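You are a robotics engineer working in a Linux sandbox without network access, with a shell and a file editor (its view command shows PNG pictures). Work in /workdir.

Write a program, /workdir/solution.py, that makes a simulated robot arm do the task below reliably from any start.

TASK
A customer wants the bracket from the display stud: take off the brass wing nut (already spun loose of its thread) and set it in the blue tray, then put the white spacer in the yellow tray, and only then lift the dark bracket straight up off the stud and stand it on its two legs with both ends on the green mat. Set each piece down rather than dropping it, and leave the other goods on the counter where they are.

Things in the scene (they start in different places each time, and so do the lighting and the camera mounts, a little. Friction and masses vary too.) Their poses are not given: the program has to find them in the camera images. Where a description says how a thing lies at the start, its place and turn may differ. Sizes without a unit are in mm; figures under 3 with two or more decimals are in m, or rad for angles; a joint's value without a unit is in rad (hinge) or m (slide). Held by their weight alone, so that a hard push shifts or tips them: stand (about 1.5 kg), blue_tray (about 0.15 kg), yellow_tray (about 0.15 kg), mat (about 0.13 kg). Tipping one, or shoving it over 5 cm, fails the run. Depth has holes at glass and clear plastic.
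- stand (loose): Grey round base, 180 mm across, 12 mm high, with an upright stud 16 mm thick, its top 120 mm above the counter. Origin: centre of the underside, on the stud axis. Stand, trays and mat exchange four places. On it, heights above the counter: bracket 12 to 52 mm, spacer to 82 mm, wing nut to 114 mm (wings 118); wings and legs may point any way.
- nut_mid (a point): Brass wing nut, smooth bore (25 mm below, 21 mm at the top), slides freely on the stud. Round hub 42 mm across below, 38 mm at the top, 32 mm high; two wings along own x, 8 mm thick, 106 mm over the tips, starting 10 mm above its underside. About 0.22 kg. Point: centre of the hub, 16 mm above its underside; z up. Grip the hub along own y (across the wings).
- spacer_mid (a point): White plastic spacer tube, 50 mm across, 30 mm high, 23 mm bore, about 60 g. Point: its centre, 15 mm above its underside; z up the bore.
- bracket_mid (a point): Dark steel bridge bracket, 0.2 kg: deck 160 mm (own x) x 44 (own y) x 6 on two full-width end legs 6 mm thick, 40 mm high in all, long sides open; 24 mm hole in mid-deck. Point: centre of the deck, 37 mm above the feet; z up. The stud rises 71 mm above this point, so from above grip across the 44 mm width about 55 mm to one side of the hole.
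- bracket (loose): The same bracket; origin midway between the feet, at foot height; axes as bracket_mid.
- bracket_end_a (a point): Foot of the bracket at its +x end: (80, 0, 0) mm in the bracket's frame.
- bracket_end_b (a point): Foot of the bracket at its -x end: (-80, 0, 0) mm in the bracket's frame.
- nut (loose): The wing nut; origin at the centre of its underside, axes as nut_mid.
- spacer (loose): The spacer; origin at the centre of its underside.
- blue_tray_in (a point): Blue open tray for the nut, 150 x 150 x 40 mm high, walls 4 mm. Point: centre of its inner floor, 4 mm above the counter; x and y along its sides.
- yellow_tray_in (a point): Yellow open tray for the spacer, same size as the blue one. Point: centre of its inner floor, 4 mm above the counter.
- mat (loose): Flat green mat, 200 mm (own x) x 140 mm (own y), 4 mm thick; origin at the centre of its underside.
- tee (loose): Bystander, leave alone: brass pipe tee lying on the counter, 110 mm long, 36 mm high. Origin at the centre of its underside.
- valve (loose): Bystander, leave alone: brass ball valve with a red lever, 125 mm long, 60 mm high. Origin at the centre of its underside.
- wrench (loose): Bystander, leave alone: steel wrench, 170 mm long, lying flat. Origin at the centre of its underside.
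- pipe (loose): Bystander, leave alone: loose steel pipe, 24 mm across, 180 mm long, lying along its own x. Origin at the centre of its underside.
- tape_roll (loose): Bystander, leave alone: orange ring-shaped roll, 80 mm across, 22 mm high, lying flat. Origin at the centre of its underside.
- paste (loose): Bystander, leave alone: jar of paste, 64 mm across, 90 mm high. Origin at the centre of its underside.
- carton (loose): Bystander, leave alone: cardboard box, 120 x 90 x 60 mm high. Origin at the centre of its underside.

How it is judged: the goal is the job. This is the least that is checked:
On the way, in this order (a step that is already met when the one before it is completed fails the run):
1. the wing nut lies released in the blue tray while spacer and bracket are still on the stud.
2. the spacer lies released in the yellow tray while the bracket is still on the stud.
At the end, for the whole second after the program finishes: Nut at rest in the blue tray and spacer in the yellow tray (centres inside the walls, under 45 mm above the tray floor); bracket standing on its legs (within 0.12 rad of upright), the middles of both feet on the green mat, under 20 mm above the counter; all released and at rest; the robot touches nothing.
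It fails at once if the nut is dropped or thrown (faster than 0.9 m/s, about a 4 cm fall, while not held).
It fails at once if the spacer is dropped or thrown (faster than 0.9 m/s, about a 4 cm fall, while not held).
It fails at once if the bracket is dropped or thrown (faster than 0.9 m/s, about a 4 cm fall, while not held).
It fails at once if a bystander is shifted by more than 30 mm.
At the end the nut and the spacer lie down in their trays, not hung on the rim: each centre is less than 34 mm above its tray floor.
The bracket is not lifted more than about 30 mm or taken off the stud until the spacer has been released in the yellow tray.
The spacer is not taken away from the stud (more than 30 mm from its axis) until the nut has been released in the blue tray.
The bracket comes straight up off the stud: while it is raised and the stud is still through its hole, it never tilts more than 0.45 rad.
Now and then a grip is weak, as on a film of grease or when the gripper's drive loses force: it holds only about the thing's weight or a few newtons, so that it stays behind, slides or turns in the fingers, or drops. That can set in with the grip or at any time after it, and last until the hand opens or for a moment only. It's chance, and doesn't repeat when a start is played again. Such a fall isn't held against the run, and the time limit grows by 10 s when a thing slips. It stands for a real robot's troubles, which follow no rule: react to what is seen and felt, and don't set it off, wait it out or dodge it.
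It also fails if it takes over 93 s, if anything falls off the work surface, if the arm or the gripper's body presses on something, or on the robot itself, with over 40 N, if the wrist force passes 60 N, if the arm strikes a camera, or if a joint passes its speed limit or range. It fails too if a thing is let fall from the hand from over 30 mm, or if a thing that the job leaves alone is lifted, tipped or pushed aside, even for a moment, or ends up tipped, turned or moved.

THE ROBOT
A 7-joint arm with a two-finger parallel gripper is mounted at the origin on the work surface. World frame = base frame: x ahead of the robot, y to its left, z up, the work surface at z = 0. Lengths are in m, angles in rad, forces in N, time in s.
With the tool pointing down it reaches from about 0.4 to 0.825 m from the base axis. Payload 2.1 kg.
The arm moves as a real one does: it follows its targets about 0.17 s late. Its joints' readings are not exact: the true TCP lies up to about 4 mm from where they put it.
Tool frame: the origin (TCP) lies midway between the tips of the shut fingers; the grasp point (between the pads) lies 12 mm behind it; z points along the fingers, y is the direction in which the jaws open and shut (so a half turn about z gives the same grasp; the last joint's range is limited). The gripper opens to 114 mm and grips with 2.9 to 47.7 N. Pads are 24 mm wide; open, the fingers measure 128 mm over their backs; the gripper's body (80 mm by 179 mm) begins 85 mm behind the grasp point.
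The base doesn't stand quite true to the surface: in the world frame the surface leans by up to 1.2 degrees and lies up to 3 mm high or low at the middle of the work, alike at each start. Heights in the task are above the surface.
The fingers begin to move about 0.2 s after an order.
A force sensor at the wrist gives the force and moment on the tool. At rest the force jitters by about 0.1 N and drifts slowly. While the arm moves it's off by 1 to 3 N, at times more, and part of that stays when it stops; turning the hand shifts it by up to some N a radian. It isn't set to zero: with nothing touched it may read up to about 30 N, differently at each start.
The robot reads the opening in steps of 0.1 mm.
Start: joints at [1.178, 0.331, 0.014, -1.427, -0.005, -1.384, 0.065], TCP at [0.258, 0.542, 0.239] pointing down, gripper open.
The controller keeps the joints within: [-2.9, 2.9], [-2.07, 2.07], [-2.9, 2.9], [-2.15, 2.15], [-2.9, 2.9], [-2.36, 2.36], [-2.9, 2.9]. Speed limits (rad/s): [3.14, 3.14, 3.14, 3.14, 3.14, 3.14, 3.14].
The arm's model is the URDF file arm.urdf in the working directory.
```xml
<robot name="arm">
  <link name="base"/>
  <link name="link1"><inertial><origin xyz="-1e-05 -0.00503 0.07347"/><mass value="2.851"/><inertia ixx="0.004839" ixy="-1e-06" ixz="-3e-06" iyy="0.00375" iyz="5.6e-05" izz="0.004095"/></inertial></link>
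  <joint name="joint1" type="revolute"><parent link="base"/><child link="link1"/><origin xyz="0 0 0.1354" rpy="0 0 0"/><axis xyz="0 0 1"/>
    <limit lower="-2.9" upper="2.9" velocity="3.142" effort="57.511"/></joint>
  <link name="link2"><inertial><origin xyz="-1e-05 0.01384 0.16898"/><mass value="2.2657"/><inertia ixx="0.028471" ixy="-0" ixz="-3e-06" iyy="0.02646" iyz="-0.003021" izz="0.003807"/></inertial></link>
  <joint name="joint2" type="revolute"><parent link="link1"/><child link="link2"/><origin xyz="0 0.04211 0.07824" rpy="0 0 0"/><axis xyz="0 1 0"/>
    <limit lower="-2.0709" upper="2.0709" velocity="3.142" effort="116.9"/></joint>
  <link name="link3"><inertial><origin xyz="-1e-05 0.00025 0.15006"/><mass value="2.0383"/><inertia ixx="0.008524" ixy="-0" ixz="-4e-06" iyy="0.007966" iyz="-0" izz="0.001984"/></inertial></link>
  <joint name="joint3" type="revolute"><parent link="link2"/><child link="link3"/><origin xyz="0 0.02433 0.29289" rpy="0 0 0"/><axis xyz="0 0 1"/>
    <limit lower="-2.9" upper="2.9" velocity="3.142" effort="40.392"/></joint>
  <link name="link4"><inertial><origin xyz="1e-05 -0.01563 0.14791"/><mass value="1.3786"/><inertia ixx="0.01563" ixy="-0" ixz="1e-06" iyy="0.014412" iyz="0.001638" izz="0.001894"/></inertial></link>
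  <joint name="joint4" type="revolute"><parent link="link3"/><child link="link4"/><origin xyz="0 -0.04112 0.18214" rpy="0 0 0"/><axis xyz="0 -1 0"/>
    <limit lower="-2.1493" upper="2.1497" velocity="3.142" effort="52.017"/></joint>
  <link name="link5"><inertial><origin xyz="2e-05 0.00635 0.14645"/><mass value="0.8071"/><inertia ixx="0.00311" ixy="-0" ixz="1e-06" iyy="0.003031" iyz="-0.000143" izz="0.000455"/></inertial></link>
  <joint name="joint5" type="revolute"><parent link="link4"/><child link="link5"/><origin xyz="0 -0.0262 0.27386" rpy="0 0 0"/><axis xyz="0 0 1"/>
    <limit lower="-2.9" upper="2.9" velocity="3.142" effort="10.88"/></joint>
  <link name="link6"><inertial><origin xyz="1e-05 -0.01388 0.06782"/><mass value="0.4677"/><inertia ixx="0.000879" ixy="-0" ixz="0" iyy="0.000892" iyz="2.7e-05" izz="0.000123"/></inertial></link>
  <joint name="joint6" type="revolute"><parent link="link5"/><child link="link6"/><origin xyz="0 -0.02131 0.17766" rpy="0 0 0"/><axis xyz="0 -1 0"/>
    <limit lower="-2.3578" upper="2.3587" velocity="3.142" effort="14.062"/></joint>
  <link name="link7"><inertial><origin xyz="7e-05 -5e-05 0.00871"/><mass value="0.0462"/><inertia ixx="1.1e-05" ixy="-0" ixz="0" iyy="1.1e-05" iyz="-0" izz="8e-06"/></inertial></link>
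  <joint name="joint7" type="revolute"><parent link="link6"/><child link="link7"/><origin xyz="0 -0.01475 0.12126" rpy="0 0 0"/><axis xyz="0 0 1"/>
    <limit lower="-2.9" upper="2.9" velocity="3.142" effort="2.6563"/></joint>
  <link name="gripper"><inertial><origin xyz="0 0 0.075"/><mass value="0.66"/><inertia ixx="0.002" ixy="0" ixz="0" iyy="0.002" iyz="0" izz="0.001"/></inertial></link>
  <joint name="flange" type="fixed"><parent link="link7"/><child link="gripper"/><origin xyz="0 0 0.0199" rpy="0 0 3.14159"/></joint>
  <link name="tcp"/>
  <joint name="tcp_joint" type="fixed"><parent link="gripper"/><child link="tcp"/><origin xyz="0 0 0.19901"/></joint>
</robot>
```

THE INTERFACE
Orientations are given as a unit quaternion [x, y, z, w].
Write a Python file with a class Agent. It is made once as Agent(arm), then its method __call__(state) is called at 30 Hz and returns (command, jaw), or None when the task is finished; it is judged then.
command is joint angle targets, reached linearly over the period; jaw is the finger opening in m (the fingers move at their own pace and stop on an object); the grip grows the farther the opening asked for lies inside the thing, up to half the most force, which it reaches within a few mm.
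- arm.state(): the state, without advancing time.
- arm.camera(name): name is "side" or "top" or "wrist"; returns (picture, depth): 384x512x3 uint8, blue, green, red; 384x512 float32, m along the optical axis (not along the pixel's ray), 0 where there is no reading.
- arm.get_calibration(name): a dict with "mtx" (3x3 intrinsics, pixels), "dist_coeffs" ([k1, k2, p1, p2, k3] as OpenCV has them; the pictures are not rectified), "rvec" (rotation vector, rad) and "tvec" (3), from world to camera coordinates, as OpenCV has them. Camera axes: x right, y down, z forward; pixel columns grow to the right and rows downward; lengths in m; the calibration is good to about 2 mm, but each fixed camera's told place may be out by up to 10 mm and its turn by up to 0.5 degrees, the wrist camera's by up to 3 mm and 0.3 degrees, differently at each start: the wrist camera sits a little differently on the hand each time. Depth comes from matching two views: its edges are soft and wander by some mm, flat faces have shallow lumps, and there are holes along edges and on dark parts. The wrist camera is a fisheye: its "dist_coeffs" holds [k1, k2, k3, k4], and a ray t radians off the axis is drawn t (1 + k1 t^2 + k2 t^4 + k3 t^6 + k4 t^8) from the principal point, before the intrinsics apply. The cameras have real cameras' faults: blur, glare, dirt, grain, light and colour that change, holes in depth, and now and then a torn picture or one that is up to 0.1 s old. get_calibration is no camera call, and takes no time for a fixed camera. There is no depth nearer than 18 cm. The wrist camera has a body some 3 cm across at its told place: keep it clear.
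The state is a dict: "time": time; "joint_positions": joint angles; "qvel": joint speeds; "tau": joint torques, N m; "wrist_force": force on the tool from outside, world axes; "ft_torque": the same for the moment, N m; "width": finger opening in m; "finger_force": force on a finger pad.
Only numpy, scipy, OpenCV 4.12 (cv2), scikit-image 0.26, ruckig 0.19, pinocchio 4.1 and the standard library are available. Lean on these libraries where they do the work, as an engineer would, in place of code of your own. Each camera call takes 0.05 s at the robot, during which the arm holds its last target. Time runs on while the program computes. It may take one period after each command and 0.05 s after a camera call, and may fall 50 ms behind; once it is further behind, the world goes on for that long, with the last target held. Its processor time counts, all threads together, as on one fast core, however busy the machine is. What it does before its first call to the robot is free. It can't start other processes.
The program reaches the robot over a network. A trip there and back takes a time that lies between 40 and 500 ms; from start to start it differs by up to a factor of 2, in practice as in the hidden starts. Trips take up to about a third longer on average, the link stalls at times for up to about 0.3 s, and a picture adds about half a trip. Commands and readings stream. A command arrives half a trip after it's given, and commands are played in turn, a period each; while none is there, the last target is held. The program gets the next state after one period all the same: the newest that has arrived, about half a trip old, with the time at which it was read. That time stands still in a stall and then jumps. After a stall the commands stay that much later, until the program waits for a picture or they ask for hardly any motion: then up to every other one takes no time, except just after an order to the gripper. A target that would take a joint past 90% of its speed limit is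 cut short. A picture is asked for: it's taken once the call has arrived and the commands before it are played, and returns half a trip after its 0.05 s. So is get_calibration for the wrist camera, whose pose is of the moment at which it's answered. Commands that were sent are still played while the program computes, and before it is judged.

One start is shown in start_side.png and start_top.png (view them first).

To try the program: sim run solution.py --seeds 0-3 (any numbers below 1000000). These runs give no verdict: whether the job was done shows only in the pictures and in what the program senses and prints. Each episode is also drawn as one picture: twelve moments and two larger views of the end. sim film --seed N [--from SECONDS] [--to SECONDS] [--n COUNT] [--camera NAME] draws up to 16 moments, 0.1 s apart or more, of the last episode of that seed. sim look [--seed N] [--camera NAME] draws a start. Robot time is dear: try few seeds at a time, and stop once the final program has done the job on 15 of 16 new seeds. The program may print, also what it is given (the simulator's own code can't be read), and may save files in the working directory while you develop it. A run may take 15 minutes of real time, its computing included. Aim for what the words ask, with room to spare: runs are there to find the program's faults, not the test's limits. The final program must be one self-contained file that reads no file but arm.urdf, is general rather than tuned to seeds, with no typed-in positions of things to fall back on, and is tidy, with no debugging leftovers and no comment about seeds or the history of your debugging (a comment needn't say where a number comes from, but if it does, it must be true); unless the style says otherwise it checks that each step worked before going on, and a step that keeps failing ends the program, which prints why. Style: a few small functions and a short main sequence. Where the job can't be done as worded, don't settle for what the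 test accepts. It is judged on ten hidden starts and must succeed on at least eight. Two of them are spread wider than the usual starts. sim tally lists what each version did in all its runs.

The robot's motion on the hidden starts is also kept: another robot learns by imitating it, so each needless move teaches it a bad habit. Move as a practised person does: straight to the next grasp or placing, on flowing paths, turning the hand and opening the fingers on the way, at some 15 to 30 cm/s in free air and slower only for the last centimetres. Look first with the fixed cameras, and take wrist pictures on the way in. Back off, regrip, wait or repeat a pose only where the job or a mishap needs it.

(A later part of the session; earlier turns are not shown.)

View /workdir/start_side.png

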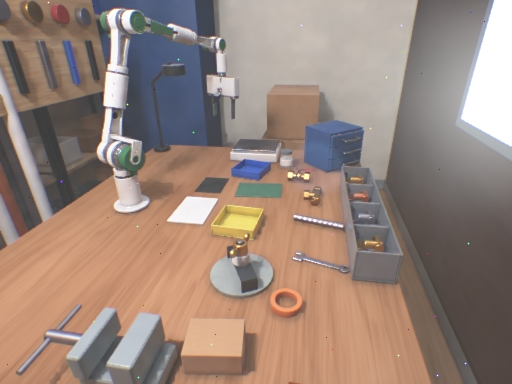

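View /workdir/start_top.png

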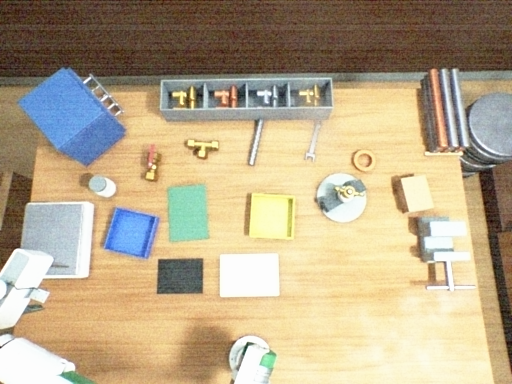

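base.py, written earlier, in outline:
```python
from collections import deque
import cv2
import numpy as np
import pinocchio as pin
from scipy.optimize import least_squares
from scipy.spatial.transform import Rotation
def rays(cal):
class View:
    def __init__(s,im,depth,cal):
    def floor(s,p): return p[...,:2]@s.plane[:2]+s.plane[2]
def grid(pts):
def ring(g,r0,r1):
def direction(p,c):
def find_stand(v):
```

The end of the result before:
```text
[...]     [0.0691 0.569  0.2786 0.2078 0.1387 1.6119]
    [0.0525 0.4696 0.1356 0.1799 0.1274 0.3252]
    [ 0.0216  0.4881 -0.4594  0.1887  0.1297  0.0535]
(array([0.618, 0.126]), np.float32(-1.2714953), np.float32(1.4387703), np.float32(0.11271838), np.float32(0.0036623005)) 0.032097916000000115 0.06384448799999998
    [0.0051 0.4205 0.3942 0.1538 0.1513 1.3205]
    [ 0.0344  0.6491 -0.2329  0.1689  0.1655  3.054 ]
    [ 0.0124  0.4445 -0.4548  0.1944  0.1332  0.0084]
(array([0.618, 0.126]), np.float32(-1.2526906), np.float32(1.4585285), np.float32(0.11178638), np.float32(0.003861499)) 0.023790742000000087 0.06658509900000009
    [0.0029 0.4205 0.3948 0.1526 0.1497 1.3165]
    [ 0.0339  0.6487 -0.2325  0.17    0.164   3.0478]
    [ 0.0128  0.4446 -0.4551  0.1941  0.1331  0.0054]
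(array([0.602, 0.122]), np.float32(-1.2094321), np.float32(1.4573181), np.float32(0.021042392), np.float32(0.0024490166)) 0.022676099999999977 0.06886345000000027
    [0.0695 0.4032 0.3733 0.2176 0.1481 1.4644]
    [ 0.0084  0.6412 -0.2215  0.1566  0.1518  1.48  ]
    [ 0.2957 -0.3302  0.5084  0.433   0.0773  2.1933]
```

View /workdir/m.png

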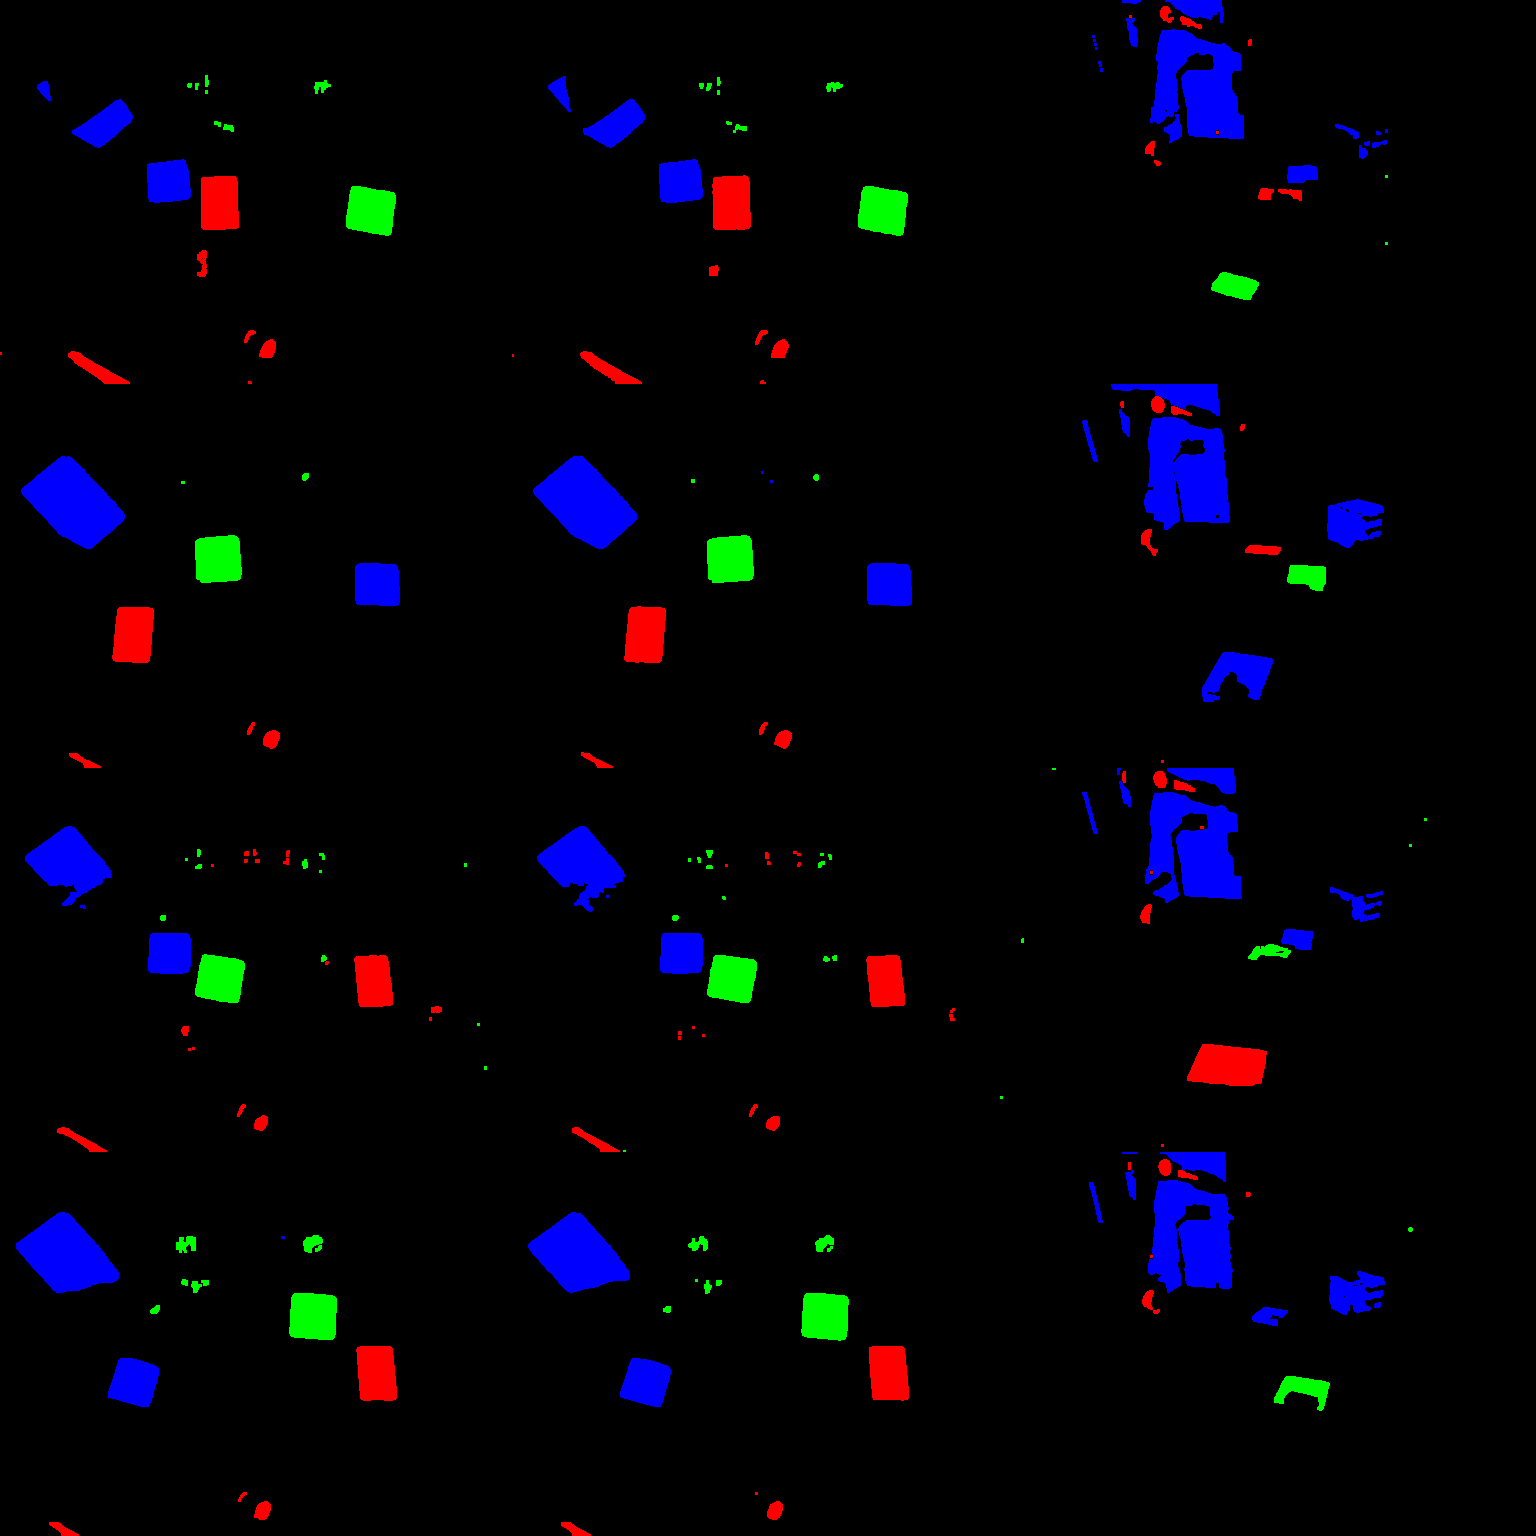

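```bash
cd /workdir; cat base.py > exp.py; cat >> exp.py <<'E'
import pickle,time
W=np.hanning(14)[1:-1]; W/=W.sum()
def box(p,c,h):
    q=abs(p-c)-h; return np.linalg.norm(np.maximum(q,0),axis=-1)+np.minimum(q.max(-1),0)
def cyl(p,r,h):
    q=np.stack([np.hypot(p[...,0],p[...,1])-r,abs(p[...,2])-h],-1); return np.linalg.norm(np.maximum(q,0),axis=-1)+np.minimum(q.max(-1),0)
nut=lambda p: np.minimum(cyl(p,.02,.016),box(p,[0,0,.007],[.053,.004,.013]))
spacer=lambda p: cyl(p,.025,.015)
brk=lambda p: np.minimum(box(p,0,[.08,.022,.003]),box(np.c_[abs(p[:,0]),p[:,1:]],[.077,0,-.017],[.003,.022,.02]))
def fit(sdf,p,x0):
    p=p[::max(1,len(p)//600)].astype(float)
    r=least_squares(lambda x: sdf((p-x[:3])@Rotation.from_euler('z',x[3]).as_matrix()),x0,loss='soft_l1',f_scale=.001,x_scale=[1,1,1,20],max_nfev=20)
    return r.x,np.median(abs(r.fun))
def near(a,ref): return ref+(a-ref+np.pi/2)%np.pi-np.pi/2
class Agent:
    def __init__(s,arm):
        s.arm=arm; s.m=pin.buildModelFromUrdf('arm.urdf'); s.d=s.m.createData(); s.f=s.m.getFrameId('tcp')
        s.g=s.main(); s.log=[]; s.pics=[]; s.tag=''
    def fk(s,q):
        pin.framesForwardKinematics(s.m,s.d,q); return s.d.oMf[s.f].copy()
    def ik(s,p):
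        R=Rotation.from_euler('ZX',[p[3],np.pi]).as_matrix(); q=s.q.copy()
        for _ in range(3):
            T=s.fk(q); e=np.r_[p[:3]-T.translation,pin.log3(R@T.rotation.T)]
            J=pin.computeFrameJacobian(s.m,s.d,q,s.f,pin.LOCAL_WORLD_ALIGNED)
            J=np.vstack([J,.05*np.eye(7)[2]]); e=np.r_[e,-.05*.01*q[2]]
            q+=np.linalg.solve(J.T@J+1e-5*np.eye(7),J.T@e)
        return q
    def __call__(s,st):
        s.st=st
        try: r=next(s.g)
        except StopIteration: r=None
        except Exception as e:
            import traceback; print(traceback.format_exc()); r=None
        if r is None:
            n=f'data/exp_{time.time():.3f}.pkl'; pickle.dump((s.log,s.pics),open(n,'wb')); print(n); return None
        s.log.append((st,s.cmd.copy(),s.jaw,s.tag,s.fk(st['joint_positions']).translation.copy()))
        return r
    def step(s):
        s.buf.append(s.p.copy()); s.cmd=W@np.array(s.buf); s.q=s.ik(s.cmd); yield s.q,s.jaw
    def move(s,g,v):
        a=s.p; g=np.array(g,float); n=int(np.ceil(max(np.linalg.norm(g[:3]-a[:3])/v,abs(g[3]-a[3])/1.3)/DT))
        for i in range(n):
            s.p=a+(g-a)*(i+1)/n; yield from s.step()
    def wait(s,t):
        for _ in range(round(t/DT)): yield from s.step()
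    def look(s,c):
        im,d=s.arm.camera(c); k=s.arm.get_calibration(c); s.pics.append((c,s.tag,im,d,k,s.arm.state())); return View(im,d,k)
    def main(s):
        s.q=s.st['joint_positions'].copy(); T=s.fk(s.q); s.jaw=.114
        s.p=np.r_[T.translation,np.arctan2(T.rotation[1,0],T.rotation[0,0])]; s.buf=deque([s.p]*12,12)
        v=s.look('top'); c,wy,by,_,_=find_stand(v)
        G=[find_flat(v,*a)[0] for a in [((100,125),90,(.15,.15),.03),((22,40),90,(.15,.15),.03),((55,92),40,(.2,.14),.004)]]
        print('top',c,wy,by,v.plane)
        az=np.arctan2(c[1],c[0]); off=None
        for i,(sdf,hz,lo,hi,yaw,tip) in enumerate([(nut,.098,.086,.13,wy,-.009),(spacer,.067,.058,.088,None,-.009),(brk,.049,.025,.058,by,-.012)]):
            yaw=near(by if yaw is None else yaw,az); s.jaw=.08; s.tag=f'{i}go'
            yield from s.move([*c,.17,yaw],.28); yield from s.wait(.7)
            w=s.look('wrist'); r=np.linalg.norm(w.pts[:,:2]-c,axis=1)
            sel=(r<(.09 if i==2 else .07))&(w.h>lo)&(w.h<hi)
            if i: sel&=r>.014
            x,e=fit(sdf,w.pts[sel],[*c,w.floor(c)+hz,yaw]); print(i,x,x[2]-w.floor(x),e,w.plane)
            if i==1: x[3]=yaw
            if off is None: off=x[:2]-c
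            c=x[:2].copy(); x[2]=w.floor(x)+hz+tip
            if i==2: x[:2]-=.055*np.array([np.cos(x[3]),np.sin(x[3])])
            s.tag=f'{i}down'
            yield from s.move([*x[:2],.135,x[3]],.15); yield from s.move(x,.12); yield from s.wait(.8)
            s.tag=f'{i}close'; s.jaw=.02; yield from s.wait(1.4)
            s.tag=f'{i}lift'; up=.135-[.082,.052,.012][i]
            yield from s.move(x+[0,0,up,0],.1); yield from s.wait(1.); s.look('wrist')
            g=np.array(G[i][1])+off; gy=near(G[i][4],x[3]) if i==2 else x[3]
            if i==2: g-=.055*np.array([np.cos(gy),np.sin(gy)])
            hang=hz+tip-[.082,.052,.012][i]; s.tag=f'{i}carry'
            yield from s.move([*g,hang+.08,gy],.28); yield from s.wait(.8); w=s.look('wrist'); z=w.floor(g)+.004+hang; print('place',g,w.floor(g),v.floor(g),z)
            s.tag=f'{i}lower'; yield from s.move([*g,z+.008,gy],.12); yield from s.wait(.5); f0=s.st['wrist_force'][2]
            s.tag=f'{i}creep'
            while s.p[2]>z-.006 and s.st['wrist_force'][2]-f0<2.5:
                s.p=s.p-[0,0,.01*DT,0]; yield from s.step()
            s.p=s.cmd.copy(); s.buf.extend([s.p]*12); s.tag=f'{i}hold'; yield from s.wait(.5)
            s.tag=f'{i}open'; s.jaw=.075; yield from s.wait(.8)
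            s.tag=f'{i}up'; yield from s.move([*g,.15,gy],.2); yield from s.wait(.6); s.look('wrist'); s.look('top')
E
sim run exp.py --seeds 1-2
```

```text
seed 1: ran (47.39 s, 0.05 s of it while the program computed)
  peaks (forces smoothed over 0.04 s; joint_speed as a share of its limit): {'wrist_N': 10.23, 'joint_speed': 0.34}
  printed:
    top [ 0.542 -0.154] 0.9447096 0.93113625 [ 0.0022992   0.01556609 -0.00411823]
    0 [ 0.53875648 -0.17245567  0.0996957   1.04165147] 0.09809656083026909 0.0010361246144635966 [-0.001962    0.00231973  0.00305623]
    place [ 0.49062343 -0.45948286] -0.0003531758413673615 -0.010142538884704204 0.010646824158632644
    1 [  0.53764349  -0.17213149   0.0685273  -50.52218317] 0.06712740006395763 0.0005592985180103427 [-0.00202252  0.00215516  0.00285827]
    place [0.60786419 0.10944399] 0.00417787305520259 -0.001017014478173003 0.014177873055202597
    2 [ 0.5374684  -0.17209514  0.050548    0.90260687] 0.04890219006818697 0.0005949193007373328 [-0.00248679  0.00235368  0.00338744]
    place [0.29513615 0.42516205] 0.005742728806570377 0.003178454277240785 0.03474272880657038
    data/exp_1799217142.873.pkl
seed 2: ran (56.89 s)
  peaks (forces smoothed over 0.04 s; joint_speed as a share of its limit): {'wrist_N': 41.55, 'joint_speed': 0.49}
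  printed:
    top [ 0.562 -0.226] -1.53095 1.5239944 [0.00659727 0.00931963 0.00138551]
    0 [ 0.5414371  -0.2306639   0.09744995 -7.73525384] 0.09827370915500354 0.0010254538476330206 [-0.00378645  0.00279058  0.00187005]
    place [0.55182092 0.28054439] 0.004183403013747686 0.007640591134115337 0.015183403013747692
    1 [ 5.41149304e-01 -2.30365936e-01  6.96287191e-02  9.64498615e+03] 0.07087358378548235 0.001389786633319106 [-0.00443349  0.00296611  0.00183761]
    place [0.46318855 0.09648119] 0.0013735815236671873 0.005340458385743484 0.011373581523667194
    2 [ 0.54221989 -0.23028019  0.04776118 -1.63874614] 0.04903759496661278 0.0005757935083784719 [-0.0043003   0.00338504  0.0018348 ]
    place [ 0.523856   -0.46278388] -0.0022838129291975163 0.0005285541917982089 0.026716187070802488
    data/exp_1799217233.516.pkl
seed 1 drawn, picture: /workdir/pics/film_6_1.png
seed 2 drawn, picture: /workdir/pics/film_6_2.png
2 run
```

```bash
cd /workdir; python3 -c "import matplotlib; print(matplotlib.__version__)"; cat > pl.py <<'E'
import pickle,sys,cv2,numpy as np
from base import *
def plot(series,t,tags,W=2000,H=170):
    out=[]
    X=lambda x:((x-t[0])/(t[-1]-t[0])*(W-70)+60).astype(int)
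    for name,ys in series:
        ys=np.array(ys).reshape(len(t),-1); im=np.full((H,W,3),255,'u1'); lo,hi=ys.min(),ys.max()+1e-9
        for i in range(1,len(t)):
            if tags[i]!=tags[i-1]:
                x=int(X(t[i])); cv2.line(im,(x,0),(x,H),(210,210,210)); cv2.putText(im,tags[i],(x,12+(i%3)*10),0,.35,(90,90,90))
        for y in np.linspace(lo,hi,5):
            yy=int(H-8-(y-lo)/(hi-lo)*(H-16)); cv2.line(im,(60,yy),(W,yy),(235,235,235)); cv2.putText(im,f'{y:.3f}',(0,yy+4),0,.38,(0,0,0))
        for k in range(ys.shape[1]):
            cv2.polylines(im,[np.c_[X(t),(H-8-(ys[:,k]-lo)/(hi-lo)*(H-16)).astype(int)]],False,[(0,0,220),(0,150,0),(220,0,0),(0,0,0)][k%4],1,16)
        for s in range(int(t[0])+1,int(t[-1])+1,1 if t[-1]-t[0]<25 else 2): cv2.putText(im,str(s),(int(X(np.float64(s))),H-1),0,.3,(0,0,0))
        cv2.putText(im,name,(70,H-20),0,.6,(0,0,0)); out.append(im)
    return np.vstack(out)
if __name__=='__main__':
    L,P=pickle.load(open(sys.argv[1],'rb'))[:2]
    if len(sys.argv)>2: L=[l for l in L if float(sys.argv[2])<l[0]['time']<float(sys.argv[3])]
    g=lambda k:np.array([l[0][k] for l in L]); t=g('time'); F=g('wrist_force'); M=g('ft_torque'); F-=F[0]; M-=M[0]
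    cmd=np.array([l[1] for l in L]); tcp=np.array([l[4] for l in L])
    cv2.imwrite('m.png',plot([('z',np.c_[cmd[:,2],tcp[:,2]]),('xy,yaw/4',np.c_[tcp[:,:2],cmd[:,3]/4]),('err',np.clip(tcp-cmd[:,:3],-.006,.006)),('Fxy',np.clip(F[:,:2],-10,10)),('Fz',np.clip(F[:,2],-7,7)),('M',np.clip(M,-.5,.5)),('w',np.c_[g('width'),[l[2] for l in L]]),('ff',g('finger_force'))],t,[l[3] for l in L]))
    r=[]
    for c,tag,im,d,k,st in P:
        v=View(im,d,k); h=v.P[...,2]-v.floor(v.P)
        dv=cv2.applyColorMap((np.clip((h+.01)/.17,0,1)*255).astype('u1'),cv2.COLORMAP_TURBO); dv[d==0]=0
        im=im.copy(); cv2.putText(im,f"{tag} {st['time']:.1f}",(5,20),0,.7,(255,255,255),2)
        if c=='wrist' or len(P)<15: r+=[im,dv]
    r+=[r[0]*0]*(-len(r)%4)
    cv2.imwrite('m2.png',np.vstack([np.hstack(r[i:i+4]) for i in range(0,len(r),4)]))
E
python3 pl.py data/exp_1799217142.873.pkl
```

View /workdir/m.png

View /workdir/m2.png

View /workdir/pics/film_6_2.png

```text
Traceback (most recent call last):
  File "<string>", line 1, in <module>
    import matplotlib; print(matplotlib.__version__)
    ^^^^^^^^^^^^^^^^^
ModuleNotFoundError: No module named 'matplotlib'
```

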